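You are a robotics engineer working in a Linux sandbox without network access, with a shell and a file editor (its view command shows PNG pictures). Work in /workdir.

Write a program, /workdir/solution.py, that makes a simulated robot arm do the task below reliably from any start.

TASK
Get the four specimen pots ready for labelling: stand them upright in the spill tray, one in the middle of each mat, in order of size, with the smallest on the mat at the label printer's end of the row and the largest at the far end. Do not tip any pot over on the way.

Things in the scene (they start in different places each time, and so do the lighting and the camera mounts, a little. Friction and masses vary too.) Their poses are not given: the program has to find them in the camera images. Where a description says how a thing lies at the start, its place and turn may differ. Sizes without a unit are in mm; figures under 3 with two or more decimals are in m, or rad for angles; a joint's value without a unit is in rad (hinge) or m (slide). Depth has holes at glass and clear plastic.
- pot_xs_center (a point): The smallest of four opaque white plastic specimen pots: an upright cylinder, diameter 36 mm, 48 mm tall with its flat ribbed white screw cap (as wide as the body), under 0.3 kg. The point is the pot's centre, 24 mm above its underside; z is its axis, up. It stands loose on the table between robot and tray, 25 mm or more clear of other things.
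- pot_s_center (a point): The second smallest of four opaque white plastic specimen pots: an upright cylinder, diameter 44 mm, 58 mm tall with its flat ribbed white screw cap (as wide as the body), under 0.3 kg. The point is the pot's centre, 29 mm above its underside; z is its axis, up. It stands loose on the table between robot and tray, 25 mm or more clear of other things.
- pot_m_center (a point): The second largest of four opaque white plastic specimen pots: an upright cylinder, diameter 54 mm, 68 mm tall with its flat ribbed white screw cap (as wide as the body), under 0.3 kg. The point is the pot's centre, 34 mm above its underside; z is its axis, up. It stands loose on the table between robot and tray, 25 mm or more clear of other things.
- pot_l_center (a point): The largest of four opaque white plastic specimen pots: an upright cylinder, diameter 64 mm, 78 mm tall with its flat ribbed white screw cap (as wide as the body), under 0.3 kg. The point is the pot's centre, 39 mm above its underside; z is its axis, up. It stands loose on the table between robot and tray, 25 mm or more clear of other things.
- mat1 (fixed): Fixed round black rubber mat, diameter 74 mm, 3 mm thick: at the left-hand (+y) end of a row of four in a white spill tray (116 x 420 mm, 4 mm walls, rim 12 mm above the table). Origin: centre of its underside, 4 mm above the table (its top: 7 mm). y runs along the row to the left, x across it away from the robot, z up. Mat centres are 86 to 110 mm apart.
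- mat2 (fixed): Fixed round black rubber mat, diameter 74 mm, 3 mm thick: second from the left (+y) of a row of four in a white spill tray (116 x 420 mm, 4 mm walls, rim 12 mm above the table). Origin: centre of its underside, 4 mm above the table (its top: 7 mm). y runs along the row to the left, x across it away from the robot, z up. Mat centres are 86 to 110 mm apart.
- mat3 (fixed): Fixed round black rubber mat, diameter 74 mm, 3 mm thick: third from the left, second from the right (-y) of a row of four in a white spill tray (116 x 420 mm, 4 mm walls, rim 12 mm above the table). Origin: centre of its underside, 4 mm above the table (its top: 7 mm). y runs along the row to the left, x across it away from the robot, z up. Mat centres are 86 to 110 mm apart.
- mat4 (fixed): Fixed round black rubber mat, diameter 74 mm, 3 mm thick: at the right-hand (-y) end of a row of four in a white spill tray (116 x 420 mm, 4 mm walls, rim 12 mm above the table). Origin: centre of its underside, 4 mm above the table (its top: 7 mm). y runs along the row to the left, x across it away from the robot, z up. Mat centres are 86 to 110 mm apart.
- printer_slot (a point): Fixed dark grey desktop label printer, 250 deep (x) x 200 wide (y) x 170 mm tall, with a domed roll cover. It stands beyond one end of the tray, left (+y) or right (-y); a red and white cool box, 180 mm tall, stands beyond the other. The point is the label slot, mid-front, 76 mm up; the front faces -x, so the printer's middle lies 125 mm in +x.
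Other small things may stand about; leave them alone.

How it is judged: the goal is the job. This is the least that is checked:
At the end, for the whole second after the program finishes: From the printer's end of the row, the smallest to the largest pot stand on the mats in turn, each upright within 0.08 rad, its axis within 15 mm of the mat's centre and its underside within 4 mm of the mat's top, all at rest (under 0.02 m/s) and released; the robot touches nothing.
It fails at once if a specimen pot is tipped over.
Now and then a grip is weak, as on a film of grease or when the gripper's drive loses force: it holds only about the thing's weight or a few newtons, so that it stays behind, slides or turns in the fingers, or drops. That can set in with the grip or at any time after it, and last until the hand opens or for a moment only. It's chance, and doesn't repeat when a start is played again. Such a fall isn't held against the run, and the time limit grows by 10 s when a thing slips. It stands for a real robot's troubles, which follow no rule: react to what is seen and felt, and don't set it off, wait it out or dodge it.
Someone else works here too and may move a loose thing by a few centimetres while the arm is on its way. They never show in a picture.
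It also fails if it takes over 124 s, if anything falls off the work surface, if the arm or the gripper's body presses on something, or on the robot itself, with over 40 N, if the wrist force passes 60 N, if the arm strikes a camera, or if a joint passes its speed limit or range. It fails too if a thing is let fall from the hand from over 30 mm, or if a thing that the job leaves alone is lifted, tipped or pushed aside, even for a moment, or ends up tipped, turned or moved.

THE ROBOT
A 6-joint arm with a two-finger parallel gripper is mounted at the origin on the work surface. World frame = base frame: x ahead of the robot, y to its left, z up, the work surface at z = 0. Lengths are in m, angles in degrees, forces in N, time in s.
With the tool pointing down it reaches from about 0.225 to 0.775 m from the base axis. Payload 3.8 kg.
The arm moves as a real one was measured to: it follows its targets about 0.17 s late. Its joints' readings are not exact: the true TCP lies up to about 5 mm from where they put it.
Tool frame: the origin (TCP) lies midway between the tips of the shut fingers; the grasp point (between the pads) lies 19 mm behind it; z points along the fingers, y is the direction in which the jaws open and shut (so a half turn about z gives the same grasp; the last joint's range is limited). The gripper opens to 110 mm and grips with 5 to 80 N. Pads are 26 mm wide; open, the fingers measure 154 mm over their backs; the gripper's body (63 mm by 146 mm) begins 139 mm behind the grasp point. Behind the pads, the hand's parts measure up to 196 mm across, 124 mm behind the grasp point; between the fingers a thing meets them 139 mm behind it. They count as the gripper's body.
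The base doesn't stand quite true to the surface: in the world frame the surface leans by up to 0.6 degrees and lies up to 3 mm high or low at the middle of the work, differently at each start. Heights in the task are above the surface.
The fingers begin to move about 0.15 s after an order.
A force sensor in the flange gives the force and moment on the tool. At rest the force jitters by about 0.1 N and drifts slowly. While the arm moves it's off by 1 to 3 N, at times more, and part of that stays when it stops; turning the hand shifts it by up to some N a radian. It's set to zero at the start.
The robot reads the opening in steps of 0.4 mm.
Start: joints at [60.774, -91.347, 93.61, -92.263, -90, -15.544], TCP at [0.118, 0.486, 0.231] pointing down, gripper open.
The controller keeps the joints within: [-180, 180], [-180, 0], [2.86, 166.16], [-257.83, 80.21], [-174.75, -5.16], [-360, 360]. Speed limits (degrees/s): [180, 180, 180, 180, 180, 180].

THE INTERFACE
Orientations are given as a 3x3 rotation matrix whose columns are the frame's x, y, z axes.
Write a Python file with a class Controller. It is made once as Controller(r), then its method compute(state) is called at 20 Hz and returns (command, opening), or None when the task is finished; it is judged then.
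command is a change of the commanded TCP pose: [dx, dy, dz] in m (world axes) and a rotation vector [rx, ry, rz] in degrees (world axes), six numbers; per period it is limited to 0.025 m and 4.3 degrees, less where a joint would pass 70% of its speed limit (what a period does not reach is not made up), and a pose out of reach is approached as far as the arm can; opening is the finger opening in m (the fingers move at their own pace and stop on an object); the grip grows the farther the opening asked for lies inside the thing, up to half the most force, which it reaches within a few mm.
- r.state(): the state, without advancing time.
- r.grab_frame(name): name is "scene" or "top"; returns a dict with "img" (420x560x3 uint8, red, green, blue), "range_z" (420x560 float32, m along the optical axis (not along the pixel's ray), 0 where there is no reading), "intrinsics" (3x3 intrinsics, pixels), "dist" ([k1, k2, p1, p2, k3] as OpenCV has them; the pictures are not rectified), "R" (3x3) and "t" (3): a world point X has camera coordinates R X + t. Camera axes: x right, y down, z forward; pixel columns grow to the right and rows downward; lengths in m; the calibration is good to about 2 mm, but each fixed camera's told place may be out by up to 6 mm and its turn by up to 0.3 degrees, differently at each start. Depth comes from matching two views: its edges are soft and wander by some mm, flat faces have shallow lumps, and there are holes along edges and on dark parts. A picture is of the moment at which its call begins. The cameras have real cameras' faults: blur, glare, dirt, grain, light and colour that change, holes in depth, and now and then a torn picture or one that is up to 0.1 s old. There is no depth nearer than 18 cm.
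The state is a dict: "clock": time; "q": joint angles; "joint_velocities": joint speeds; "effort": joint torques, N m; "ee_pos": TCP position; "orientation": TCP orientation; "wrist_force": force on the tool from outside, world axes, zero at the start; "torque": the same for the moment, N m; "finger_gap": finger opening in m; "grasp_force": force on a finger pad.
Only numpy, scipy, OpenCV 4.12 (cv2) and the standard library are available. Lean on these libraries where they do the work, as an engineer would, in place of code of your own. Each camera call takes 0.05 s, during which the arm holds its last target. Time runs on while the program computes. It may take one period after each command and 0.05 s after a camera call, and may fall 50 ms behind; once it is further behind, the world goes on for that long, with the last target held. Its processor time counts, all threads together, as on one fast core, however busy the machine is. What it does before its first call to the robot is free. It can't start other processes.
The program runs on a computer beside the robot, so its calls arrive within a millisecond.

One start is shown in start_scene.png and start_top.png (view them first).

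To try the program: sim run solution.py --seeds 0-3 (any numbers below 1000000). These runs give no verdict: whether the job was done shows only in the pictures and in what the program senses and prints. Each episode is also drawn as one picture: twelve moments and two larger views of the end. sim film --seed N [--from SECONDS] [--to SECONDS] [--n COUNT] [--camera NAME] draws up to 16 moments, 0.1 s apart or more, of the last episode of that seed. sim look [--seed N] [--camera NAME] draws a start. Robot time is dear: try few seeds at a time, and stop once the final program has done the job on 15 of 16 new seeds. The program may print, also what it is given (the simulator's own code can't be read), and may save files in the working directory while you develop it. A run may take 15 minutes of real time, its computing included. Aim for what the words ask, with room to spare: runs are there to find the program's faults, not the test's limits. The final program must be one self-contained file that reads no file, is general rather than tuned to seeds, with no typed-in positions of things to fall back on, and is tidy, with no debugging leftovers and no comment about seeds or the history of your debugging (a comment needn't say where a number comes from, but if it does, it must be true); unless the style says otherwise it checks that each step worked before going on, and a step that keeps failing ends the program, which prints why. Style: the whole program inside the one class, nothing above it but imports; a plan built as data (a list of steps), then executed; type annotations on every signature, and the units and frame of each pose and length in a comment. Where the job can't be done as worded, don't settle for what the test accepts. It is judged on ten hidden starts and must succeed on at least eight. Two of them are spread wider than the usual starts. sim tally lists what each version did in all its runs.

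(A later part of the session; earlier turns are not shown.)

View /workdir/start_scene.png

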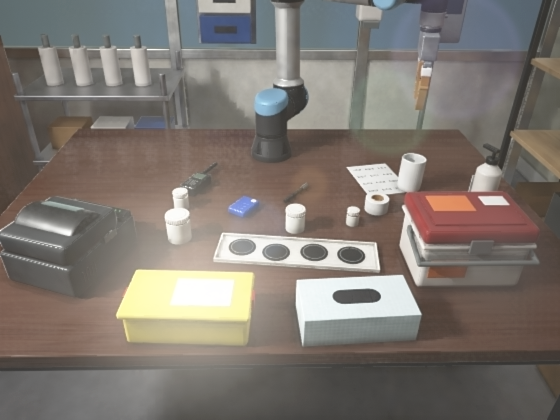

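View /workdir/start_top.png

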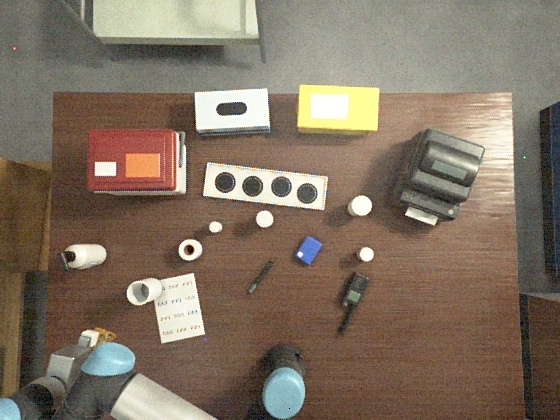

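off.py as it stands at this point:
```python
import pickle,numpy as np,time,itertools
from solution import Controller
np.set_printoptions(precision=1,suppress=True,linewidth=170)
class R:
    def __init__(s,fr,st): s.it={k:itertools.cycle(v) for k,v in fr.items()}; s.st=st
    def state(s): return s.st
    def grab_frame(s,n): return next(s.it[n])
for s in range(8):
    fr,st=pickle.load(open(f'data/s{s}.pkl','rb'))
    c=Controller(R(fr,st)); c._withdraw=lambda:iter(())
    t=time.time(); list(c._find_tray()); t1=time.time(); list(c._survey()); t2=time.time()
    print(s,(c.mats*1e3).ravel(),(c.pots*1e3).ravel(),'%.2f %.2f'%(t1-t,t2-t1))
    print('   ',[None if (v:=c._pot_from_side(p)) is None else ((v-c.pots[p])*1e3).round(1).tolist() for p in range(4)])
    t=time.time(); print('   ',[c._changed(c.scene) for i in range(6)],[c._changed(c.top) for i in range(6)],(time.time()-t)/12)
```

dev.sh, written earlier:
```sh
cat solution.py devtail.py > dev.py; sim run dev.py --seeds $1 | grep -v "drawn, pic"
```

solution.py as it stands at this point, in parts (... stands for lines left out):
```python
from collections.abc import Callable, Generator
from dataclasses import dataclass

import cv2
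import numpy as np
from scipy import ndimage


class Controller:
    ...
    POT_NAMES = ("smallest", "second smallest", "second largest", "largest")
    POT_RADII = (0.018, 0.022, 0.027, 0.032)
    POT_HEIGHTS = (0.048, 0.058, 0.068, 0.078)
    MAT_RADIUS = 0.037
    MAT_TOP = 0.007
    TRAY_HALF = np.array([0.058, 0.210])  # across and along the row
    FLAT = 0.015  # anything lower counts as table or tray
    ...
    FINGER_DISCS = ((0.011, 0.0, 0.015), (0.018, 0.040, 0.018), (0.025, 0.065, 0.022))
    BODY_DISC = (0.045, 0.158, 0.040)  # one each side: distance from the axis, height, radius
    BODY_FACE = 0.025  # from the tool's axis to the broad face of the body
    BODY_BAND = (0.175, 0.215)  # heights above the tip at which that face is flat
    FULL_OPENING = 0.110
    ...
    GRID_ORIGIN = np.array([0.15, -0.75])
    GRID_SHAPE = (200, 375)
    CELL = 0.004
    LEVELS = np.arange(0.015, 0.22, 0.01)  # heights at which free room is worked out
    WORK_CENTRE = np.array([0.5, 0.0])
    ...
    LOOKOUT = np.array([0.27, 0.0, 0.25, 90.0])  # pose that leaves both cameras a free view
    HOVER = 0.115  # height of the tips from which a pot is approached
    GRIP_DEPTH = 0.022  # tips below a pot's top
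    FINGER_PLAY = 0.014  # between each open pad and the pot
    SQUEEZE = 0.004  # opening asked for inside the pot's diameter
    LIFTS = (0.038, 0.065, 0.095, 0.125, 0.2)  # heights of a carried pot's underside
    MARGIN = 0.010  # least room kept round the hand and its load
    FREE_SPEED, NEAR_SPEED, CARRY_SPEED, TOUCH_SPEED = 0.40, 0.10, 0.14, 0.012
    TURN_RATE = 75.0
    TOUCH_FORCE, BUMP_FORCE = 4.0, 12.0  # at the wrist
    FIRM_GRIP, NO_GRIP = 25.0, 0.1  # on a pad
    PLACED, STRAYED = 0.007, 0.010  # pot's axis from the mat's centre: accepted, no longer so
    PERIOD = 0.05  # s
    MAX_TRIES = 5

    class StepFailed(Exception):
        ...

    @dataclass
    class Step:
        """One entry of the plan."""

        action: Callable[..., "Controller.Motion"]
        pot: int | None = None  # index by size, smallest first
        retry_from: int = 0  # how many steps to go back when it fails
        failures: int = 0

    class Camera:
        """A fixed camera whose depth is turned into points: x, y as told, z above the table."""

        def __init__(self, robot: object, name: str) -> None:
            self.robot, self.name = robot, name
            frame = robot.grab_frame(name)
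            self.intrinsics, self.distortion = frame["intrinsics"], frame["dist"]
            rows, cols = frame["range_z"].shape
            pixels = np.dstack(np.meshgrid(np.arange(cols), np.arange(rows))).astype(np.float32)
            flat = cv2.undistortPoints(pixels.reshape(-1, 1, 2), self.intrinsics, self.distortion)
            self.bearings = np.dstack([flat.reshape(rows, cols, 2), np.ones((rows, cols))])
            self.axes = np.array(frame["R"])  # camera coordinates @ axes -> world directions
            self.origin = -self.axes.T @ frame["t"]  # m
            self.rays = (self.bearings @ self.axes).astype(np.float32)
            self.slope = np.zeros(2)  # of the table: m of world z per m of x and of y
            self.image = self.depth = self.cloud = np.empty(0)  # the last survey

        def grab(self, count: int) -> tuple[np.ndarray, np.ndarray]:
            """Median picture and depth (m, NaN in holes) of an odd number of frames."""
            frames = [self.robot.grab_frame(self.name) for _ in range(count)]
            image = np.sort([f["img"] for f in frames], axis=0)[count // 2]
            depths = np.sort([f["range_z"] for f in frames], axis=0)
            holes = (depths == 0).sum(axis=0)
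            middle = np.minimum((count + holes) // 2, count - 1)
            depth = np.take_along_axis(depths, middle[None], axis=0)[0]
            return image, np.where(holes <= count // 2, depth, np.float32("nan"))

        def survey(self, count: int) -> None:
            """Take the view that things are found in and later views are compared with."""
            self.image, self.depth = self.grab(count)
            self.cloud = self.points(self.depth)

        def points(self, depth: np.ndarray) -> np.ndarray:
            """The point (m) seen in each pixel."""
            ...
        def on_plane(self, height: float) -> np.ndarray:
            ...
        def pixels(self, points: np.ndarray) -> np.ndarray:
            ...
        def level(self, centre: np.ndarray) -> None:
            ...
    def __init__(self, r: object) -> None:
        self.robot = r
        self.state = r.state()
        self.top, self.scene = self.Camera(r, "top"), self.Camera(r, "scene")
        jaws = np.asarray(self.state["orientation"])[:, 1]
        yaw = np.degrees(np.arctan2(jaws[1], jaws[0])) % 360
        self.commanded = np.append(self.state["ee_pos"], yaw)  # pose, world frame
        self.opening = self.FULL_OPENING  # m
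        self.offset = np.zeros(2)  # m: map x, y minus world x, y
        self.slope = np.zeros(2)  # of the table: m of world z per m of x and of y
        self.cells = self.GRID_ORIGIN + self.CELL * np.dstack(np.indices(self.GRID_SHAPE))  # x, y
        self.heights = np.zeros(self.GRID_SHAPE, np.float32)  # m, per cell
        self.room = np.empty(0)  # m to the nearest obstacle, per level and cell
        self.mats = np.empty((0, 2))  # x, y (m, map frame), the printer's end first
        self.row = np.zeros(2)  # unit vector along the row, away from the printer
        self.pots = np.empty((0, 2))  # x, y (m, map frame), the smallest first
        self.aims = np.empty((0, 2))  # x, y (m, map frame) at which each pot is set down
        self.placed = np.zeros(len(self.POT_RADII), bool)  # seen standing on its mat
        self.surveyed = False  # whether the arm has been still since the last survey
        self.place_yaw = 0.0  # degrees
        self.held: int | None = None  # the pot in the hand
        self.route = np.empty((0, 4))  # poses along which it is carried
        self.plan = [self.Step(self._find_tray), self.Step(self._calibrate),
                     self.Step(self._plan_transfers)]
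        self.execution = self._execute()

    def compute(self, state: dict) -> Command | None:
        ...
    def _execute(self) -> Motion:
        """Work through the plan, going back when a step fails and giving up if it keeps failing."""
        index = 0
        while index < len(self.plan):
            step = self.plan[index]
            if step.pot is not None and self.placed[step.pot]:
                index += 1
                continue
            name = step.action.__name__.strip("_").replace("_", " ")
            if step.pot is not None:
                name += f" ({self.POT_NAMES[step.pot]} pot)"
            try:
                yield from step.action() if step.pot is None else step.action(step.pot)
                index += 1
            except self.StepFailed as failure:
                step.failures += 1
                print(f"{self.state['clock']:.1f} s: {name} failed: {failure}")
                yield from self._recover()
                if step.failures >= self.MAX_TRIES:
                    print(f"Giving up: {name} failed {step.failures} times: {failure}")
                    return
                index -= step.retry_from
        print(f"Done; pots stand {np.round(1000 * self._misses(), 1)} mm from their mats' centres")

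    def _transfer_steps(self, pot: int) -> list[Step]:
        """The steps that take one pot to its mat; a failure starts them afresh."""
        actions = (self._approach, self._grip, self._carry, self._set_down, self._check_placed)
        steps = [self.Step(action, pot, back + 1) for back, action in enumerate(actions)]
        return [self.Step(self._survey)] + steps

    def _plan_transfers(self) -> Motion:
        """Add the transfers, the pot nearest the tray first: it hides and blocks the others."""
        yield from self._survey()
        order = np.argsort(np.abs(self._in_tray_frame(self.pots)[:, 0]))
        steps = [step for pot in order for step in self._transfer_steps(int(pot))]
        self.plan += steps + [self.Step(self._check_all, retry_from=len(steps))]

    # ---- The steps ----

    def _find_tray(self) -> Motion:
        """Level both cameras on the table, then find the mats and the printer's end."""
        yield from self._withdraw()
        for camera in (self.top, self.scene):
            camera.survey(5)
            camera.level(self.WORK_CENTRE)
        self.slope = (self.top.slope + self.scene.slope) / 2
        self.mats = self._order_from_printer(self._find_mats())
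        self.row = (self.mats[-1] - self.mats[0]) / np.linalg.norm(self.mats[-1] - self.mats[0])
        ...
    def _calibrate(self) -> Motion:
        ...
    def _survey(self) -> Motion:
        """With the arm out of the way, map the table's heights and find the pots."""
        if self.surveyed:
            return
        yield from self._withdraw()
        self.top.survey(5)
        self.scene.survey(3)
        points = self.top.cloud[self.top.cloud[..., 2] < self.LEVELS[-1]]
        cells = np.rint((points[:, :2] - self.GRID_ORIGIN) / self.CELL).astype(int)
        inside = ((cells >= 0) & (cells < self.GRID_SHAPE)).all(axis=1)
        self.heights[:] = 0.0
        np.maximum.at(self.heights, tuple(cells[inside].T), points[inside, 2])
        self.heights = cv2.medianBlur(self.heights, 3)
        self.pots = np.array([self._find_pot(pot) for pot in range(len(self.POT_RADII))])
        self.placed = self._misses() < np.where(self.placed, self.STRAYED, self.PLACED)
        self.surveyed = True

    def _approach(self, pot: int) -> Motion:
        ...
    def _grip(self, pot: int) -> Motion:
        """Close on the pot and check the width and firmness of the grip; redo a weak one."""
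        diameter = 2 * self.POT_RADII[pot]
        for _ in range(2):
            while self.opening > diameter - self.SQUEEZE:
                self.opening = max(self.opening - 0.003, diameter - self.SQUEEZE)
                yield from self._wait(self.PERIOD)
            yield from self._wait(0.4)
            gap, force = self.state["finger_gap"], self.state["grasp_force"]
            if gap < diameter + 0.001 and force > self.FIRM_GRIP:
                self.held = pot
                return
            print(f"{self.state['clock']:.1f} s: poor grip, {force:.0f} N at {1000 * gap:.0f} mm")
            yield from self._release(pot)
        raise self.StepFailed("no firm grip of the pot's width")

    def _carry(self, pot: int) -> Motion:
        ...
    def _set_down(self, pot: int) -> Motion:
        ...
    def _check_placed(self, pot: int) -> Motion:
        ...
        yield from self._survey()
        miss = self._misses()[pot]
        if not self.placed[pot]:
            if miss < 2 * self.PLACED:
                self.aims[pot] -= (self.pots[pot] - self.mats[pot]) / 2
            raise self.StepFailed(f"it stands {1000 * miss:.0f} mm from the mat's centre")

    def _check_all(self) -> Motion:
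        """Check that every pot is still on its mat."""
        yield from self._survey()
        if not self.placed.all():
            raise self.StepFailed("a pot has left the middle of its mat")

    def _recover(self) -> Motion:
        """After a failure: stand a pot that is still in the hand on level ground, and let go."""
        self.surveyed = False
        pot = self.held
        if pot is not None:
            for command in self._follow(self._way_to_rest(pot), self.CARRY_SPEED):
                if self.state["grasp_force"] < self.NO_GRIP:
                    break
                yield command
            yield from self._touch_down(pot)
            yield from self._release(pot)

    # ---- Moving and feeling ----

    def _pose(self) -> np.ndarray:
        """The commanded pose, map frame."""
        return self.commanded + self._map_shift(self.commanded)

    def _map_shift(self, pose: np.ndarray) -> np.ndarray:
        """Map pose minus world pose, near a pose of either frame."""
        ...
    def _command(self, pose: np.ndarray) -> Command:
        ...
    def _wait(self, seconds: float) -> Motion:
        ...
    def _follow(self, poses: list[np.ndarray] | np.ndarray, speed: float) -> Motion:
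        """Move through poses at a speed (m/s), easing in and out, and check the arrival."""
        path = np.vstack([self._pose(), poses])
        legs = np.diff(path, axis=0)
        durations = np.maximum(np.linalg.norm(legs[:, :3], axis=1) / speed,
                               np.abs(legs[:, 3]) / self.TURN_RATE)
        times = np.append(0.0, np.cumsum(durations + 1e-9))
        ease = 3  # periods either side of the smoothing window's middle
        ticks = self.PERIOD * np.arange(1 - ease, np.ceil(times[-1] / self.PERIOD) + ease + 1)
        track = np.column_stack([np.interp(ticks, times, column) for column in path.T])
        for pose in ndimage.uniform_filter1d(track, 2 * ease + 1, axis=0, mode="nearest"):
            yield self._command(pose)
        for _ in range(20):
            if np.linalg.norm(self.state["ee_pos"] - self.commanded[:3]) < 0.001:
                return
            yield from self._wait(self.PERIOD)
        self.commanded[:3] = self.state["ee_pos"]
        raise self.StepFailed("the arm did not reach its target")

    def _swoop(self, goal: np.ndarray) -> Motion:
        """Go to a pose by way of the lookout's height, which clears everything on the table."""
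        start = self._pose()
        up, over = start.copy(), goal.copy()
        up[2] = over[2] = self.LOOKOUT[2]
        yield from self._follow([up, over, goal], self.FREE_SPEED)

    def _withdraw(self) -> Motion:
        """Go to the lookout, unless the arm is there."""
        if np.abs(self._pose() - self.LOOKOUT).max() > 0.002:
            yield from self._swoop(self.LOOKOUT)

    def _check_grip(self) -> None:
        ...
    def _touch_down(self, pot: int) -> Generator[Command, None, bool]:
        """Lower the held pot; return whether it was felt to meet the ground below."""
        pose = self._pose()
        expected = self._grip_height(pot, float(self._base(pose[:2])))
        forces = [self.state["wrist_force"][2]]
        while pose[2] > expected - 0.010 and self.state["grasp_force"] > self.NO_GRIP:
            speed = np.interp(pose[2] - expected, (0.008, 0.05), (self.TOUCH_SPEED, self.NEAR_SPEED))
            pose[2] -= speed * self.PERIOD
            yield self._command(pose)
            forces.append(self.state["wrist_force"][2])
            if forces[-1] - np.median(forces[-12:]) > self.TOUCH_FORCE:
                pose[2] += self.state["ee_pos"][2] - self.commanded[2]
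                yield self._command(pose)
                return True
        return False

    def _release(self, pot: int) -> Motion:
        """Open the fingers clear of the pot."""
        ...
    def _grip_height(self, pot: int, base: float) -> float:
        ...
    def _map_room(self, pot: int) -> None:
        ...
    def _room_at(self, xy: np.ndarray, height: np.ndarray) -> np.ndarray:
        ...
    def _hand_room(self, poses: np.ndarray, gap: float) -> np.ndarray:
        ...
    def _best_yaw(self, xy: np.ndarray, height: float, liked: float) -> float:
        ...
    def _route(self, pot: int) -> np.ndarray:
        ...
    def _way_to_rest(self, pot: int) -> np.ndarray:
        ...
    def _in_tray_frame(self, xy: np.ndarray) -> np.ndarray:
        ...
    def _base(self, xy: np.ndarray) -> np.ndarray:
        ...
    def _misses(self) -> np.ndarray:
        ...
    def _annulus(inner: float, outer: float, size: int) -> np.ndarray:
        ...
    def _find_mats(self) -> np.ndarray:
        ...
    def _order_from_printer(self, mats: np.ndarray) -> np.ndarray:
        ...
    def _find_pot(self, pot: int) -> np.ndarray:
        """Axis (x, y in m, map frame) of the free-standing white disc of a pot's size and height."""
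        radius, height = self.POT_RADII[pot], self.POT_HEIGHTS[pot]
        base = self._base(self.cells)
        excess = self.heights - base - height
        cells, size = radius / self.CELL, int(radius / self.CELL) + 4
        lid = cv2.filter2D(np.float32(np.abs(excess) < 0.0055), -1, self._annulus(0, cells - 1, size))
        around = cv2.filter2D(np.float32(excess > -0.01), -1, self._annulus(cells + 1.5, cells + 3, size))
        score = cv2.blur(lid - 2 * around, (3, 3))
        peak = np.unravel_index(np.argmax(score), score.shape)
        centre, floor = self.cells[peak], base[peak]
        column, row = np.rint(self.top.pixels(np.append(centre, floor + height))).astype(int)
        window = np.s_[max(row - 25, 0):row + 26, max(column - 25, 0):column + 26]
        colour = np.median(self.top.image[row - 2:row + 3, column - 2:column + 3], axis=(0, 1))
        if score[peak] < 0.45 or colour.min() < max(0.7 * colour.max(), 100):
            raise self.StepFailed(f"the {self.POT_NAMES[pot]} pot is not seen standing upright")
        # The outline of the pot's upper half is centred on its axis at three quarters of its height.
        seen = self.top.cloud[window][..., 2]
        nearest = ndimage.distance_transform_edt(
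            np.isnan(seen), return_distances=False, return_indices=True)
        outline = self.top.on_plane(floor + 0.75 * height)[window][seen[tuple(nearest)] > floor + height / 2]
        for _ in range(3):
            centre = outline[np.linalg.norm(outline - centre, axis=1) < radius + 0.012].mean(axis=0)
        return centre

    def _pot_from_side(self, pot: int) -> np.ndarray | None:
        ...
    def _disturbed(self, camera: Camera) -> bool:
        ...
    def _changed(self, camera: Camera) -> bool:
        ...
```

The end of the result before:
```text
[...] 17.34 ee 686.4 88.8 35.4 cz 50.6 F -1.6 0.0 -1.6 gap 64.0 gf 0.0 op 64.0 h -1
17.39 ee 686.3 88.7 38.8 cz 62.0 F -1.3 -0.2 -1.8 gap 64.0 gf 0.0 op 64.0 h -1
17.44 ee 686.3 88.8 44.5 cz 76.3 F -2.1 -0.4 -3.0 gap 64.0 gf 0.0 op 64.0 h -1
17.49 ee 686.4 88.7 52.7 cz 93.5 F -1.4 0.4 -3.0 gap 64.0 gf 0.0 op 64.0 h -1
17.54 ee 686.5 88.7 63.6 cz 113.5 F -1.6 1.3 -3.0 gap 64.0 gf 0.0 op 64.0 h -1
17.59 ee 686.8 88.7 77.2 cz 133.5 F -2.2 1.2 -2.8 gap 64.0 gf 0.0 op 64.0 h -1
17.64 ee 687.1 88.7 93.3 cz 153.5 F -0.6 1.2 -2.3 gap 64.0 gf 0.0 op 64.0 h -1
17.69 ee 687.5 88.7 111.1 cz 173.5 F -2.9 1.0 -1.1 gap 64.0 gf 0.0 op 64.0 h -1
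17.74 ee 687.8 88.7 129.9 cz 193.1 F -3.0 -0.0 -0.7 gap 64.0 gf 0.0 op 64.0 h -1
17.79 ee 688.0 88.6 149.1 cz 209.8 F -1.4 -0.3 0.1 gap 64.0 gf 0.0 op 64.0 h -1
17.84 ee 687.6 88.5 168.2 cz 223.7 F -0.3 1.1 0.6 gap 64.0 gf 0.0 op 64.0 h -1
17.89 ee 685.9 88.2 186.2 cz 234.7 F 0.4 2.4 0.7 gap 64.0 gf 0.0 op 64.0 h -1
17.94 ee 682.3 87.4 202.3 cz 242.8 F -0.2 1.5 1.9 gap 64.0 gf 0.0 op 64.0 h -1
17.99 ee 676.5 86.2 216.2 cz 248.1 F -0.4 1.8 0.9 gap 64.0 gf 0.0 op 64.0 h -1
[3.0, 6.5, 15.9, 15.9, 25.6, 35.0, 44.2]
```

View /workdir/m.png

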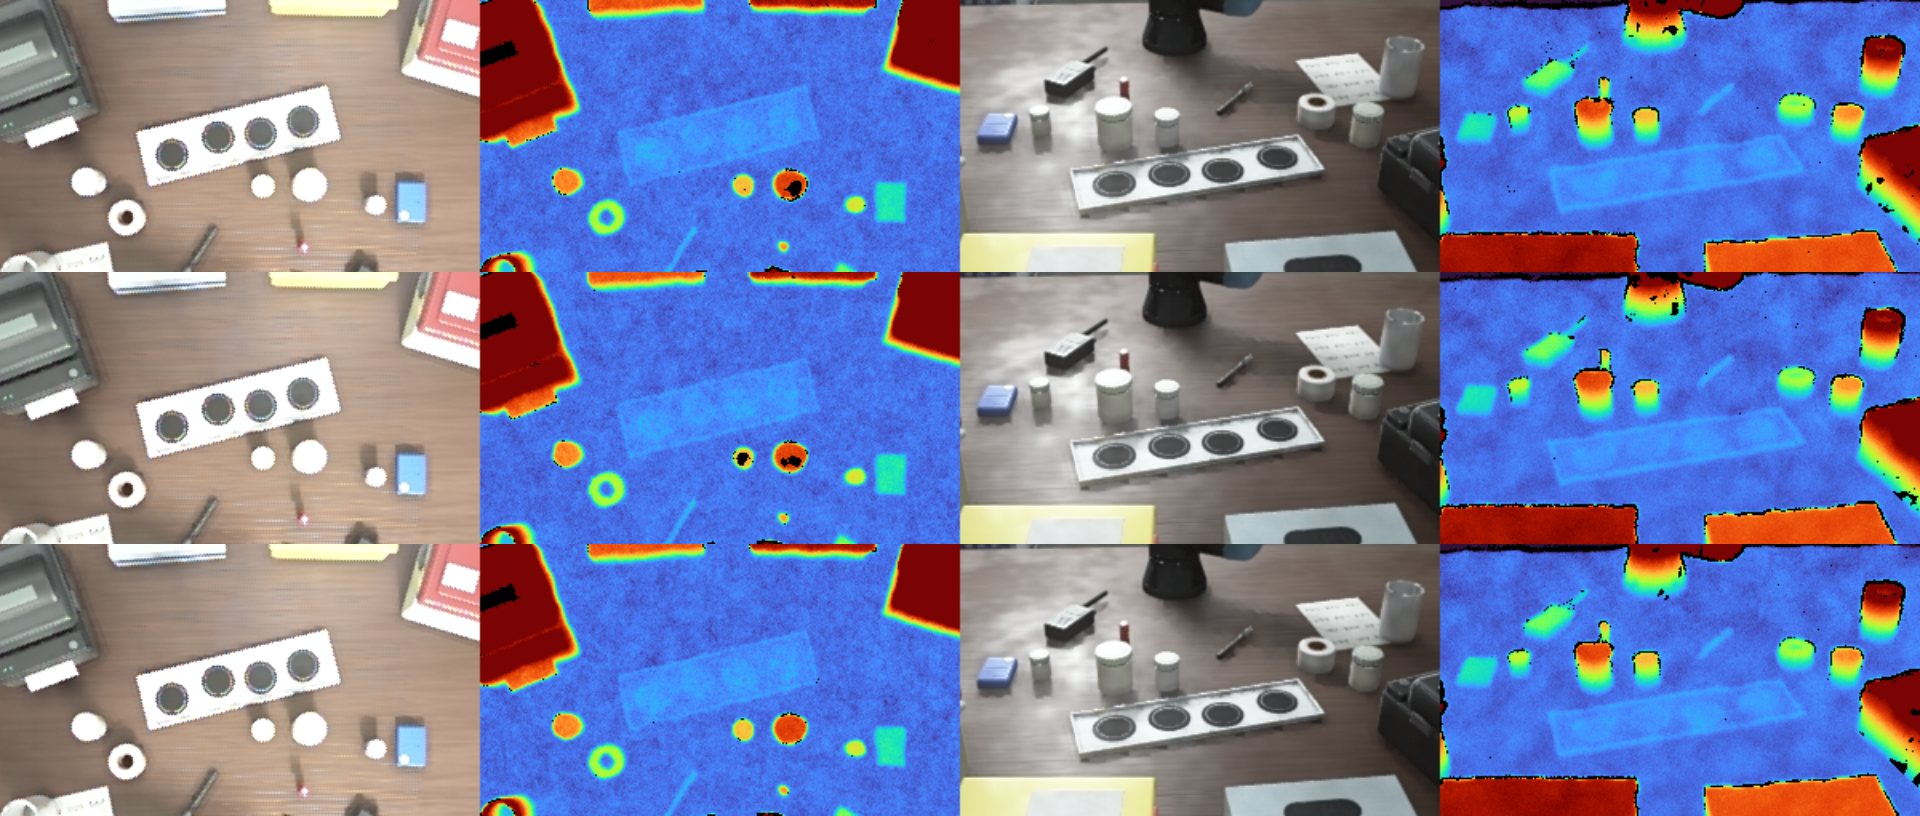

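```bash
cd /workdir; cat > edlib.py <<'E'
s=open('solution.py').read()
def rep(a,b):
    global s
    assert s.count(a)>=1,a
    s=s.replace(a,b)
def between(a,b,new):
    global s
    i=s.index(a); j=s.index(b,i); s=s[:i]+new+s[j:]
def done(): open('solution.py','w').write(s)
E
cat > ed.py <<'E'
from edlib import *
rep('''        retry_from: int = 0  # how many steps to go back when it fails
        failures: int = 0
''','''        retry_at: int | None = None  # where the plan resumes when it fails; None: this step
        failures: int = 0  # since it last worked
''')
rep('''                index += 1
            except''','''                step.failures = 0
                index += 1
            except''')
rep("                index -= step.retry_from\n","                index = index if step.retry_at is None else step.retry_at\n")
between("    def _transfer_steps","    # ---- The steps",'''    def _plan_transfers(self) -> Motion:
        """Add the transfers, the pot nearest the tray first: it hides and blocks the others.

        Any failure resumes at the first survey, and the steps of pots in place are passed over.
        """
        yield from self._survey()
        actions = (self._approach, self._grip, self._carry, self._set_down, self._check_placed)
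        first = len(self.plan)
        self.plan.append(self.Step(self._survey))
        for pot in np.argsort(np.abs(self._in_tray_frame(self.pots)[:, 0])):
            self.plan += [self.Step(action, int(pot), first) for action in actions]

''')
between("    def _check_all","    def _recover",'')
rep('''        self.placed = self._misses() < np.where(self.placed, self.STRAYED, self.PLACED)
        self.surveyed = True
''','''        before = self.placed
        self.placed = self._misses() < np.where(before, self.STRAYED, self.PLACED)
        self.surveyed = True
        if (before & ~self.placed).any():
            raise self.StepFailed("a pot has been moved off the middle of its mat")
''')
rep('''        points = self.top.cloud[self.top.cloud[..., 2] < self.LEVELS[-1]]
''','''        raised = cv2.erode(self.top.filled, np.ones((5, 5), np.uint8))  # holes count as high
        cloud = self.top.points(np.where(np.isnan(self.top.depth), raised, self.top.depth))
        points = cloud[cloud[..., 2] < self.LEVELS[-1]]
''')
rep('''            self.image = self.depth = self.cloud = np.empty(0)  # the last survey
''','''            self.image = self.depth = self.filled = self.cloud = np.empty(0)  # the last survey
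''')
rep('''np.where(holes <= count // 2, depth''','''np.where(holes < count, depth''')
rep('''            self.image, self.depth = self.grab(count)
''','''            self.image, self.depth = self.grab(count)
            nearest = ndimage.distance_transform_edt(
                np.isnan(self.depth), return_distances=False, return_indices=True)
            self.filled = self.depth[tuple(nearest)]
''')
between('''        seen = self.top.cloud[window]''','''        for _ in range(3):''','''        upper = self.top.points(self.top.filled)[window][..., 2] > floor + height / 2
        outline = self.top.on_plane(floor + 0.75 * height)[window][upper]
''')
rep('''            yield from self._wait(0.4)
            gap''','''            yield from self._wait(0.6)
            gap''')
between("    def _swoop","    def _withdraw",'''    def _swoop(self, goal: np.ndarray) -> Motion:
        """Go to a pose at a height that clears everything, more slowly with the arm stretched."""
        corners = np.array([self._pose(), goal])
        corners[:, 2] = np.maximum(corners[:, 2], self.OVERHEAD)
        reach = np.linalg.norm(corners[:, :2], axis=1).max()
        yield from self._follow([*corners, goal], np.interp(reach, (0.7, 0.77), self.FREE_SPEEDS))

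''')
rep('''    HOVER = ''','''    OVERHEAD = 0.205  # height of the tips that clears printer and cool box
    HOVER = ''')
rep('''    FREE_SPEED, NEAR_SPEED, CARRY_SPEED, TOUCH_SPEED = 0.40, 0.10, 0.14, 0.012
''','''    FREE_SPEEDS = (0.40, 0.20)  # usually, and at full stretch
    NEAR_SPEED, CARRY_SPEED, TOUCH_SPEED = 0.10, 0.14, 0.010
''')
between("            forces.append(","        return False",'''            forces.append(self.state["wrist_force"][2])
            low = pose[2] < expected + self.GRIP_DEPTH  # the pot cannot have slid farther down
            contact = np.median(forces[-12:]) + (self.TOUCH_FORCE if low else self.BUMP_FORCE)
            if forces[-1] > contact:
                pose[2] += self.state["ee_pos"][2] - self.commanded[2]
                yield self._command(pose)
                if self.state["wrist_force"][2] > contact:
                    return True
''')
rep('''        jaws = np.asarray(self.state["orientation"])[:, 1]
        yaw = np.degrees(np.arctan2(jaws[1], jaws[0])) % 360
        self.commanded = np.append(self.state["ee_pos"], yaw)  # pose, world frame
''','''        self.commanded = self._measured_pose()  # world frame
''')
rep('''        self.commanded[:3] = self.state["ee_pos"]
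''','''        self.commanded = self._measured_pose()
''')
rep('''    def _pose(self)''','''    def _measured_pose(self) -> np.ndarray:
        """The pose that the joints report, world frame."""
        jaws = self.state["orientation"][:, 1]
        return np.append(self.state["ee_pos"], np.degrees(np.arctan2(jaws[1], jaws[0])) % 360)

    def _pose(self)''')
rep('''            for command in self._follow(self._way_to_rest(pot), self.CARRY_SPEED):
                if self.state["grasp_force"] < self.NO_GRIP:
                    break
                yield command
''','''            with suppress(self.StepFailed):
                for command in self._follow(self._way_to_rest(pot), self.CARRY_SPEED):
                    yield command
                    if self.state["grasp_force"] < self.NO_GRIP:
                        break
''')
rep("from dataclasses","from contextlib import suppress\nfrom dataclasses")
done()
E
python3 ed.py; python3 off.py | grep -v False; rm data/r_*; time bash dev.sh 1,3,4,5,6,7,8,9
```

```text
0 [ 691.6   88.3  685.5   -4.9  681.9 -101.3  677.  -201.1] [ 574.8  193.8  489.5  -66.   466.1 -149.2  432.2  342.9] 0.21 0.13
    [[-14.7, 1.6], [-14.3, -0.7], [-16.1, -2.2], [-14.5, 3.8]]
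1 [ 497.   177.3  532.7   77.3  538.7  -14.4  563.  -106.9] [ 383.1 -250.5  426.1  -16.9  443.9  347.1  426.3 -112.3] 0.20 0.14
    [[4.4, -9.9], [5.3, -8.2], [4.1, -11.2], [8.2, -6.2]]
2 [ 665.7 -208.3  679.8 -108.9  693.4  -16.5  715.8   80.6] [ 522.4 -176.4  427.8 -185.2  558.4  183.3  378.5 -442.9] 0.21 0.14
    [[-6.0, 4.3], [-5.5, 2.2], [-7.7, 2.1], None]
3 [ 659.2 -120.8  670.3  -24.7  666.6   74.6  677.2  174.2] [ 407.9 -258.9  416.8   86.5  459.4  -71.7  535.7  124.9] 0.20 0.14
    [[3.0, 2.4], [2.1, 1.6], [4.4, 0.8], [1.6, 2.0]]
4 [ 677.3  116.5  672.8   19.8  678.7  -76.6  676.5 -181.9] [ 480.3  243.5  344.4 -269.   437.4  -69.   468.1 -312.2] 0.19 0.13
    [[0.7, 1.2], [2.6, -2.4], [-0.3, -1.7], [4.8, -2.1]]
5 [ 528.6 -119.1  564.5  -32.9  591.5   65.8  616.7  156. ] [ 408.6 -188.8  459.    23.5  428.   -64.7  460.   106.1] 0.21 0.14
    [[1.8, -7.0], [2.2, -4.6], [2.6, -3.5], [-1.7, -5.6]]
6 [ 576.9 -244.8  576.8 -146.9  567.3  -39.1  577.1   53.3] [ 320.9 -284.3  453.3  295.6  455.9  192.3  443.6 -273.3] 0.21 0.15
    [None, [6.7, 0.1], [6.8, 0.0], [6.9, 0.1]]
7 [ 578.8 -159.3  602.7  -62.8  630.1   20.2  654.2  117.4] [ 516.1  329.9  392.6 -298.6  407.4 -186.8  447.2  -63.5] 0.20 0.14
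    [[-0.5, 5.8], None, [-1.3, 7.1], [-0.5, 5.0]]
seed 1: ran (62.72 s, 0.62 s of it while the program computed)
  peaks (forces smoothed over 0.04 s; joint_speed as a share of its limit): {'wrist_N': 7.46, 'joint_speed': 0.52}
  printed:
    mats [[497.0, 177.0], [533.0, 77.0], [539.0, -14.0], [563.0, -107.0]]
    offset [-4.7  9.1] pots [[382.0, -250.0], [426.0, -17.0], [443.0, 347.0], [426.0, -112.0]] shifts [[4.0, -9.9], [4.3, -8.1], [5.5, -10.2], [7.3, -7.2]]
      11.5 route pot 2 lift 38 len 375 yaw 183>193 gap 50.9 f 39.6
    11.8 s: carry (second largest pot) failed: the grip fell to 21 N
    21.2 s: poor grip, 22 N at 51 mm
    22.8 s: poor grip, 22 N at 51 mm
    23.2 s: grip (second largest pot) failed: no firm grip of the pot's width
    30.8 s: poor grip, 22 N at 51 mm
    32.4 s: poor grip, 6 N at 52 mm
    32.9 s: grip (second largest pot) failed: no firm grip of the pot's width
    40.4 s: poor grip, 22 N at 51 mm
    42.0 s: poor grip, 22 N at 51 mm
    42.4 s: grip (second largest pot) failed: no firm grip of the pot's width
    49.9 s: poor grip, 22 N at 51 mm
    51.5 s: poor grip, 22 N at 51 mm
    52.0 s: grip (second largest pot) failed: no firm grip of the pot's width
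    59.4 s: poor grip, 22 N at 51 mm
    61.0 s: poor grip, 16 N at 51 mm
    61.4 s: grip (second largest pot) failed: no firm grip of the pot's width
    Giving up: grip (second largest pot) failed 5 times: no firm grip of the pot's width
    data/r_1799213752100868925
seed 3: ran (78.93 s, 0.78 s of it while the program computed)
  peaks (forces smoothed over 0.04 s; joint_speed as a share of its limit): {'wrist_N': 8.0, 'joint_speed': 0.52}; upsets: ['pot_xs was moved 25 mm at 20.8 s']
  printed:
    mats [[659.0, -121.0], [670.0, -25.0], [667.0, 75.0], [677.0, 174.0]]
    offset [-1.6 -1.5] pots [[408.0, -259.0], [417.0, 87.0], [459.0, -72.0], [536.0, 125.0]] shifts [[4.9, 3.2], [2.1, 2.5], [4.0, 1.8], [1.0, 1.7]]
      11.8 route pot 3 lift 38 len 159 yaw 177>177 gap 60.9 f 40.1
      res [-0.7 -2.5]
    21.6 s: approach (second largest pot) failed: something has been moved
      28.7 route pot 2 lift 38 len 263 yaw 177>177 gap 50.9 f 39.1
    28.9 s: carry (second largest pot) failed: the grip fell to 21 N
    38.7 s: poor grip, 22 N at 51 mm
    40.3 s: poor grip, 22 N at 51 mm
    40.8 s: grip (second largest pot) failed: no firm grip of the pot's width
    47.9 s: poor grip, 22 N at 51 mm
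    49.5 s: poor grip, 22 N at 51 mm
    50.0 s: grip (second largest pot) failed: no firm grip of the pot's width
    57.1 s: poor grip, 22 N at 51 mm
    58.7 s: poor grip, 5 N at 52 mm
    59.2 s: grip (second largest pot) failed: no firm grip of the pot's width
    66.4 s: poor grip, 22 N at 51 mm
    68.0 s: poor grip, 22 N at 51 mm
    68.4 s: grip (second largest pot) failed: no firm grip of the pot's width
    75.6 s: poor grip, 22 N at 51 mm
    77.2 s: poor grip, 22 N at 51 mm
    77.6 s: grip (second largest pot) failed: no firm grip of the pot's width
    Giving up: grip (second largest pot) failed 5 times: no firm grip of the pot's width
    data/r_1799213751827589999
seed 4: ran (116.85 s, 0.95 s of it while the program computed)
  peaks (forces smoothed over 0.04 s; joint_speed as a share of its limit): {'wrist_N': 12.33, 'joint_speed': 0.57}
  printed:
    mats [[677.0, 116.0], [673.0, 20.0], [679.0, -77.0], [677.0, -182.0]]
    offset [-4.8  2.4] pots [[481.0, 244.0], [344.0, -269.0], [437.0, -69.0], [468.0, -312.0]] shifts [[0.3, 0.3], [3.6, -2.2], [0.5, -1.3], [5.5, -2.4]]
      11.6 route pot 0 lift 38 len 242 yaw 165>180 gap 32.9 f 40.0
      res [-1.8  1.5]
      24.6 route pot 3 lift 38 len 252 yaw 180>180 gap 61.3 f 40.0
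      res [-0.7 -1.4]
    37.7 s: poor grip, 3 N at 53 mm
    39.3 s: poor grip, 7 N at 52 mm
    39.8 s: grip (second largest pot) failed: no firm grip of the pot's width
      47.0 route pot 2 lift 38 len 246 yaw 180>180 gap 50.6 f 26.8
      res [-2.2  0.6]
      60.3 route pot 1 lift 38 len 459 yaw 180>180 gap 40.6 f 25.0
    60.4 s: carry (second smallest pot) failed: the grip fell to 25 N
      69.1 route pot 1 lift 38 len 459 yaw 180>180 gap 40.6 f 25.0
    69.2 s: carry (second smallest pot) failed: the grip fell to 25 N
    77.9 s: poor grip, 25 N at 41 mm
    79.5 s: poor grip, 25 N at 41 mm
    80.0 s: grip (second smallest pot) failed: no firm grip of the pot's width
    87.4 s: poor grip, 25 N at 41 mm
    89.0 s: poor grip, 25 N at 41 mm
    89.5 s: grip (second smallest pot) failed: no firm grip of the pot's width
      97.0 route pot 1 lift 38 len 458 yaw 180>180 gap 40.6 f 25.0
    97.1 s: carry (second smallest pot) failed: the grip fell to 25 N
      105.8 route pot 1 lift 38 len 458 yaw 180>180 gap 40.6 f 25.0
    105.8 s: carry (second smallest pot) failed: the grip fell to 25 N
      114.4 route pot 1 lift 38 len 457 yaw 180>180 gap 40.6 f 25.0
    114.5 s: carry (second smallest pot) failed: the grip fell to 25 N
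    Giving up: carry (second smallest pot) failed 5 times: the grip fell to 25 N
    data/r_1799213752044166514
seed 5: ran (61.91 s, 0.66 s of it while the program computed)
  peaks (forces smoothed over 0.04 s; joint_speed as a share of its limit): {'wrist_N': 13.63, 'joint_speed': 0.52}
  printed:
    mats [[529.0, -119.0], [565.0, -33.0], [591.0, 66.0], [617.0, 156.0]]
    offset [-2.6  4.2] pots [[409.0, -189.0], [459.0, 23.0], [428.0, -64.0], [459.0, 106.0]] shifts [[1.5, -7.4], [2.2, -5.8], [3.2, -4.5], [-0.1, -5.7]]
      11.3 route pot 0 lift 38 len 156 yaw 162>162 gap 32.9 f 36.5
    12.6 s: carry (smallest pot) failed: the grip fell to 17 N
    21.9 s: poor grip, 20 N at 33 mm
    23.5 s: poor grip, 20 N at 33 mm
    23.9 s: grip (smallest pot) failed: no firm grip of the pot's width
    31.0 s: poor grip, 20 N at 33 mm
    32.6 s: poor grip, 20 N at 33 mm
    33.1 s: grip (smallest pot) failed: no firm grip of the pot's width
    40.2 s: poor grip, 20 N at 33 mm
    41.8 s: poor grip, 20 N at 33 mm
    42.3 s: grip (smallest pot) failed: no firm grip of the pot's width
    49.4 s: poor grip, 2 N at 35 mm
    51.0 s: poor grip, 20 N at 33 mm
    51.4 s: grip (smallest pot) failed: no firm grip of the pot's width
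    58.6 s: poor grip, 20 N at 33 mm
    60.2 s: poor grip, 20 N at 33 mm
    60.6 s: grip (smallest pot) failed: no firm grip of the pot's width
    Giving up: grip (smallest pot) failed 5 times: no firm grip of the pot's width
    data/r_1799213752067483711
seed 6: ran (67.83 s, 0.68 s of it while the program computed)
  peaks (forces smoothed over 0.04 s; joint_speed as a share of its limit): {'wrist_N': 9.03, 'joint_speed': 0.52}
  printed:
    mats [[577.0, -245.0], [577.0, -147.0], [567.0, -39.0], [577.0, 53.0]]
    offset [-3.2  0.3] pots [[321.0, -284.0], [454.0, 296.0], [456.0, 193.0], [444.0, -273.0]] shifts [None, [7.5, -0.9], [6.5, -1.2], [5.0, 0.4]]
    11.3 s: poor grip, 10 N at 52 mm
      12.9 route pot 2 lift 38 len 273 yaw 180>180 gap 50.6 f 26.6
      res [-0.3  0.1]
    26.4 s: poor grip, 25 N at 41 mm
    27.9 s: poor grip, 25 N at 41 mm
    28.4 s: grip (second smallest pot) failed: no firm grip of the pot's width
    35.9 s: poor grip, 25 N at 41 mm
    37.5 s: poor grip, 2 N at 43 mm
    37.9 s: grip (second smallest pot) failed: no firm grip of the pot's width
    45.4 s: poor grip, 25 N at 41 mm
    47.0 s: poor grip, 7 N at 42 mm
    47.5 s: grip (second smallest pot) failed: no firm grip of the pot's width
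    54.9 s: poor grip, 25 N at 41 mm
    56.5 s: poor grip, 25 N at 41 mm
    57.0 s: grip (second smallest pot) failed: no firm grip of the pot's width
    64.5 s: poor grip, 25 N at 41 mm
    66.1 s: poor grip, 25 N at 41 mm
    66.5 s: grip (second smallest pot) failed: no firm grip of the pot's width
    Giving up: grip (second smallest pot) failed 5 times: no firm grip of the pot's width
    data/r_1799213834092007419
seed 7: ran (93.77 s, 0.82 s of it while the program computed)
  peaks (forces smoothed over 0.04 s; joint_speed as a share of its limit): {'wrist_N': 16.73, 'joint_speed': 0.52}
  printed:
    mats [[579.0, -159.0], [603.0, -63.0], [630.0, 20.0], [654.0, 117.0]]
    offset [-0.7 -1.6] pots [[516.0, 329.0], [393.0, -299.0], [407.0, -186.0], [448.0, -64.0]] shifts [[0.5, 5.4], None, [-1.5, 6.5], [-2.6, 5.6]]
      12.3 route pot 1 lift 65 len 316 yaw 240>165 gap 41.0 f 40.0
      res [-0.4  3.3]
      26.1 route pot 3 lift 38 len 274 yaw 165>165 gap 60.5 f 26.9
      res [-3.9  0.3]
      39.1 route pot 2 lift 38 len 352 yaw 165>165 gap 50.6 f 25.4
      res [-2.9 -0.1]
    52.9 s: poor grip, 21 N at 33 mm
    54.5 s: poor grip, 21 N at 33 mm
    55.0 s: grip (smallest pot) failed: no firm grip of the pot's width
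    62.3 s: poor grip, 21 N at 33 mm
    63.9 s: poor grip, 2 N at 35 mm
    64.3 s: grip (smallest pot) failed: no firm grip of the pot's width
    71.7 s: poor grip, 21 N at 33 mm
    73.3 s: poor grip, 17 N at 33 mm
    73.7 s: grip (smallest pot) failed: no firm grip of the pot's width
    81.0 s: poor grip, 21 N at 33 mm
    82.6 s: poor grip, 21 N at 33 mm
    83.1 s: grip (smallest pot) failed: no firm grip of the pot's width
    90.4 s: poor grip, 21 N at 33 mm
    92.0 s: poor grip, 21 N at 33 mm
    92.5 s: grip (smallest pot) failed: no firm grip of the pot's width
    Giving up: grip (smallest pot) failed 5 times: no firm grip of the pot's width
    data/r_1799213840535682938
seed 8: ran (73.33 s, 0.63 s of it while the program computed)
  peaks (forces smoothed over 0.04 s; joint_speed as a share of its limit): {'wrist_N': 14.02, 'joint_speed': 0.55}; upsets: ['pot_xs was moved 16 mm at 38.1 s']
  printed:
    mats [[650.0, 136.0], [664.0, 43.0], [670.0, -49.0], [684.0, -153.0]]
    offset [-1.8  0. ] pots [[477.0, -365.0], [405.0, -219.0], [511.0, 314.0], [429.0, 149.0]] shifts [[3.4, 3.6], [8.3, 2.1], [3.6, 2.0], [5.9, 0.8]]
      11.6 route pot 2 lift 38 len 410 yaw 187>187 gap 50.9 f 40.0
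      res [2.3 0.9]
      26.2 route pot 3 lift 38 len 438 yaw 187>187 gap 60.9 f 40.0
      res [ 2.5 -1.8]
    38.6 s: approach (smallest pot) failed: something has been moved
      46.2 route pot 0 lift 38 len 530 yaw 187>187 gap 32.9 f 36.7
      res [0.9 1.5]
      62.0 route pot 1 lift 38 len 420 yaw 187>187 gap 41.0 f 39.5
      res [-0.   0.4]
    Done; pots stand [1.3 0.4 1.8 3.5] mm from their mats' centres
    data/r_1799213864132234316
seed 9: ran (70.31 s, 0.66 s of it while the program computed)
  peaks (forces smoothed over 0.04 s; joint_speed as a share of its limit): {'wrist_N': 14.28, 'joint_speed': 0.52}; upsets: ['pot_xs was moved 22 mm at 50.4 s']
  printed:
    mats [[640.0, -90.0], [656.0, -1.0], [668.0, 94.0], [693.0, 193.0]]
    offset [4.2 2.5] pots [[439.0, 359.0], [405.0, -279.0], [509.0, 84.0], [546.0, -231.0]] shifts [[-8.3, -0.6], [-8.2, 0.1], [-9.2, 0.1], [-8.9, 3.0]]
      11.5 route pot 3 lift 38 len 461 yaw 179>169 gap 60.9 f 40.0
      res [-1.   0.3]
      26.5 route pot 2 lift 38 len 167 yaw 169>169 gap 50.9 f 40.0
      res [-0.2 -1.2]
      39.3 route pot 1 lift 38 len 384 yaw 199>169 gap 41.0 f 40.0
      res [0.2 2.1]
    50.9 s: approach (smallest pot) failed: something has been moved
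      58.1 route pot 0 lift 38 len 561 yaw 169>169 gap 32.9 f 36.3
      res [2.8 0.5]
    Done; pots stand [2.9 2.3 1.4 2.2] mm from their mats' centres
    data/r_1799213920990589014
8 run

real	4m36.651s
user	0m0.032s
sys	0m0.007s
```

```bash
cd /workdir; cat > gr.py <<'E'
import pickle,sys,numpy as np,glob
for fn in sys.argv[1:]:
    L=pickle.load(open(fn,'rb'))[0]; print(fn)
    on=np.r_[0,L[:,12]>0.1,0].astype(int); a=np.flatnonzero(np.diff(on)==1); b=np.flatnonzero(np.diff(on)==-1)
    for i,j in zip(a,b):
        S=L[i:j]; seq=[]
        for r in S[2:]:
            if not seq or abs(r[12]-seq[-1][1])>3: seq.append((r[0]-S[0,0],r[12],r[11]*1e3))
        print('  t %.1f dur %.1f z0 %.1f zmax %.1f zend %.1f '%(S[0,0],S[-1,0]-S[0,0],S[0,3]*1e3,S[:,3].max()*1e3,S[-1,3]*1e3),' '.join('%.2f:%.0fN/%.1f'%q for q in seq))
E
python3 gr.py data/r_*.pkl
```

```text
data/r_1799213751827589999.pkl
  t 11.3 dur 5.3 z0 56.6 zmax 96.2 zend 64.8  0.10:38N/60.9
  t 28.2 dur 3.0 z0 45.4 zmax 52.3 zend 35.6  0.10:20N/51.3 0.15:36N/50.9 0.25:39N/50.9 0.75:21N/50.6 2.20:24N/50.6 2.55:27N/50.6 2.95:30N/50.6
  t 38.2 dur 0.6 z0 45.4 zmax 45.4 zend 45.4  0.10:19N/50.9
  t 39.8 dur 0.7 z0 45.4 zmax 45.5 zend 45.5  0.10:19N/50.9
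  t 47.4 dur 0.6 z0 45.4 zmax 45.5 zend 45.4  0.10:19N/50.9
  t 49.0 dur 0.6 z0 45.5 zmax 45.5 zend 45.4  0.10:19N/50.9
  t 56.6 dur 0.7 z0 45.4 zmax 45.5 zend 45.4  0.10:13N/51.3 0.15:19N/50.9
  t 58.2 dur 0.6 z0 45.5 zmax 45.5 zend 45.4  0.10:19N/50.9 0.25:6N/52.1
  t 65.9 dur 0.7 z0 45.5 zmax 45.5 zend 45.5  0.10:19N/50.9
  t 67.5 dur 0.7 z0 45.5 zmax 45.5 zend 45.5  0.10:19N/50.9
  t 75.0 dur 0.7 z0 45.5 zmax 45.5 zend 45.5  0.10:13N/51.3 0.15:19N/50.9
  t 76.7 dur 0.7 z0 45.5 zmax 45.5 zend 45.5  0.10:19N/50.9
data/r_1799213752044166514.pkl
  t 11.1 dur 5.9 z0 25.7 zmax 63.7 zend 31.4  0.10:37N/32.9 0.20:40N/32.9
  t 24.1 dur 6.0 z0 56.7 zmax 94.4 zend 61.9  0.10:40N/61.3
  t 37.2 dur 0.6 z0 46.5 zmax 46.5 zend 46.4  0.10:40N/50.9 0.20:9N/52.1 0.25:3N/53.2
  t 38.8 dur 0.7 z0 46.5 zmax 46.5 zend 46.5  0.10:24N/50.9 0.20:10N/52.1 0.25:7N/52.5
  t 46.5 dur 6.0 z0 46.5 zmax 84.5 zend 51.3  0.10:24N/50.9 5.85:27N/50.6
  t 59.8 dur 1.6 z0 37.3 zmax 39.4 zend 37.1  0.10:22N/41.0 1.40:25N/40.6
  t 68.6 dur 1.6 z0 37.2 zmax 39.4 zend 37.1  0.10:22N/41.0 1.40:25N/40.6
  t 77.4 dur 0.6 z0 37.3 zmax 37.3 zend 37.2  0.10:22N/41.0
  t 79.0 dur 0.7 z0 37.3 zmax 37.3 zend 37.2  0.10:22N/41.0
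  t 86.9 dur 0.7 z0 37.3 zmax 37.3 zend 37.3  0.10:22N/41.0
  t 88.5 dur 0.6 z0 37.3 zmax 37.3 zend 37.3  0.10:22N/41.0
  t 96.5 dur 1.5 z0 37.3 zmax 39.3 zend 37.1  0.10:22N/41.0 1.40:25N/40.6
  t 105.3 dur 1.4 z0 37.2 zmax 37.9 zend 37.1  0.10:22N/41.0 1.20:25N/40.6
  t 113.9 dur 1.3 z0 37.2 zmax 38.0 zend 37.1  0.10:22N/41.0 1.20:25N/40.6
data/r_1799213752067483711.pkl
  t 10.8 dur 3.6 z0 24.6 zmax 62.7 zend 30.2  0.10:33N/32.9 0.20:36N/32.9 1.80:17N/32.6 1.85:3N/34.9 2.00:10N/32.9 2.05:13N/32.6
  t 21.4 dur 0.6 z0 24.5 zmax 24.5 zend 24.5  0.10:17N/32.6
  t 23.0 dur 0.7 z0 24.5 zmax 24.5 zend 24.5  0.10:17N/32.6
  t 30.5 dur 0.6 z0 24.5 zmax 24.5 zend 24.5  0.10:17N/32.6
  t 32.1 dur 0.6 z0 24.5 zmax 24.5 zend 24.5  0.10:17N/32.6
  t 39.7 dur 0.6 z0 24.5 zmax 24.5 zend 24.5  0.10:17N/32.6
  t 41.3 dur 0.6 z0 24.5 zmax 24.5 zend 24.5  0.10:17N/32.6
  t 48.9 dur 0.6 z0 24.5 zmax 24.5 zend 24.4  0.10:17N/32.6 0.25:3N/34.9
  t 50.5 dur 0.6 z0 24.4 zmax 24.5 zend 24.4  0.10:17N/32.6
  t 58.1 dur 0.6 z0 24.5 zmax 24.5 zend 24.5  0.10:17N/32.6
  t 59.7 dur 0.7 z0 24.5 zmax 24.5 zend 24.5  0.10:17N/32.6
data/r_1799213752100868925.pkl
  t 10.9 dur 2.4 z0 47.8 zmax 62.6 zend 50.9  0.10:20N/51.3 0.15:36N/50.9 0.25:40N/50.9 0.85:21N/50.6 0.90:12N/51.3 0.95:16N/50.9 1.10:19N/50.6
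  t 20.7 dur 0.6 z0 47.8 zmax 47.8 zend 47.8  0.10:20N/50.9
  t 22.3 dur 0.7 z0 47.8 zmax 47.8 zend 47.8  0.10:20N/50.9
  t 30.3 dur 0.7 z0 47.8 zmax 47.8 zend 47.8  0.10:13N/51.3 0.15:20N/50.9
  t 31.9 dur 0.7 z0 47.8 zmax 47.8 zend 47.8  0.10:20N/50.9 0.20:17N/50.9 0.25:7N/52.1
  t 39.9 dur 0.6 z0 47.8 zmax 47.8 zend 47.8  0.10:20N/50.9
  t 41.5 dur 0.6 z0 47.8 zmax 47.8 zend 47.8  0.10:20N/50.9
  t 49.4 dur 0.6 z0 47.8 zmax 47.8 zend 47.8  0.10:20N/50.9
  t 51.0 dur 0.6 z0 47.8 zmax 47.8 zend 47.8  0.10:20N/50.9
  t 58.9 dur 0.6 z0 47.8 zmax 47.8 zend 47.8  0.10:20N/50.9
  t 60.5 dur 0.6 z0 47.8 zmax 47.8 zend 47.7  0.10:20N/50.9 0.30:17N/50.9
data/r_1799213834092007419.pkl
  t 10.7 dur 0.7 z0 46.1 zmax 46.1 zend 46.0  0.10:24N/51.3 0.15:40N/50.9 0.25:22N/50.9 0.30:11N/51.7
  t 12.4 dur 6.3 z0 46.0 zmax 83.9 zend 51.5  0.10:24N/50.9 6.10:27N/50.6
  t 25.9 dur 0.6 z0 36.0 zmax 36.0 zend 35.9  0.10:22N/41.0
  t 27.4 dur 0.7 z0 35.9 zmax 36.0 zend 35.9  0.10:22N/41.0
  t 35.4 dur 0.6 z0 36.0 zmax 36.0 zend 36.0  0.10:22N/41.0
  t 37.0 dur 0.6 z0 36.0 zmax 36.0 zend 36.0  0.10:22N/41.0 0.20:9N/41.7 0.25:3N/42.9
  t 44.9 dur 0.6 z0 36.0 zmax 36.0 zend 36.0  0.10:22N/41.0
  t 46.5 dur 0.6 z0 35.9 zmax 36.0 zend 36.0  0.10:22N/41.0 0.20:11N/41.7 0.25:8N/42.1
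  t 54.4 dur 0.6 z0 36.0 zmax 36.0 zend 36.0  0.10:22N/41.0
  t 56.0 dur 0.7 z0 36.0 zmax 36.0 zend 36.0  0.10:22N/41.0
  t 64.0 dur 0.6 z0 36.0 zmax 36.0 zend 36.0  0.10:22N/41.0
  t 65.6 dur 0.6 z0 36.0 zmax 36.0 zend 36.0  0.10:22N/41.0
data/r_1799213840535682938.pkl
  t 11.8 dur 7.2 z0 33.0 zmax 101.0 zend 42.4  0.10:21N/41.4 0.15:38N/41.0
  t 25.6 dur 6.3 z0 55.2 zmax 95.5 zend 63.8  0.10:24N/61.7 0.15:40N/61.3 0.25:24N/60.9 0.35:27N/60.5
  t 38.6 dur 6.8 z0 44.0 zmax 84.8 zend 53.1  0.10:23N/50.9 6.70:26N/50.6
  t 52.4 dur 0.6 z0 28.8 zmax 28.8 zend 28.7  0.10:19N/32.6
  t 54.0 dur 0.6 z0 28.8 zmax 28.8 zend 28.8  0.10:19N/32.6
  t 61.8 dur 0.6 z0 28.8 zmax 28.8 zend 28.8  0.10:19N/32.6
  t 63.4 dur 0.7 z0 28.8 zmax 28.8 zend 28.8  0.10:19N/32.6 0.35:5N/34.5
  t 71.2 dur 0.7 z0 28.8 zmax 28.8 zend 28.8  0.10:19N/32.6
  t 72.8 dur 0.6 z0 28.8 zmax 28.8 zend 28.8  0.10:19N/32.6 0.55:7N/34.1
  t 80.5 dur 0.7 z0 28.8 zmax 28.8 zend 28.8  0.10:19N/32.6
  t 82.1 dur 0.6 z0 28.8 zmax 28.9 zend 28.8  0.10:19N/32.6
  t 89.9 dur 0.6 z0 28.8 zmax 28.9 zend 28.8  0.10:19N/32.6
  t 91.5 dur 0.7 z0 28.8 zmax 28.9 zend 28.8  0.10:19N/32.6
data/r_1799213864132234316.pkl
  t 11.1 dur 7.4 z0 45.3 zmax 84.0 zend 51.9  0.10:38N/50.9
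  t 25.7 dur 7.7 z0 55.7 zmax 94.3 zend 61.3  0.10:40N/60.9
  t 45.8 dur 8.2 z0 26.7 zmax 64.7 zend 32.5  0.10:33N/32.9 0.20:37N/32.9
  t 61.5 dur 7.5 z0 36.4 zmax 74.5 zend 41.7  0.10:20N/41.4 0.15:36N/41.0 0.25:39N/41.0
data/r_1799213920990589014.pkl
  t 11.0 dur 7.8 z0 56.2 zmax 93.9 zend 60.5  0.10:23N/61.3 0.15:40N/60.9
  t 26.0 dur 5.5 z0 46.0 zmax 84.0 zend 51.4  0.10:37N/50.9
  t 38.8 dur 7.3 z0 36.5 zmax 74.5 zend 40.4  0.10:37N/41.0 0.20:40N/41.0
  t 57.6 dur 8.6 z0 25.8 zmax 64.0 zend 32.6  0.10:18N/33.3 0.15:33N/32.9 0.25:36N/32.9
```

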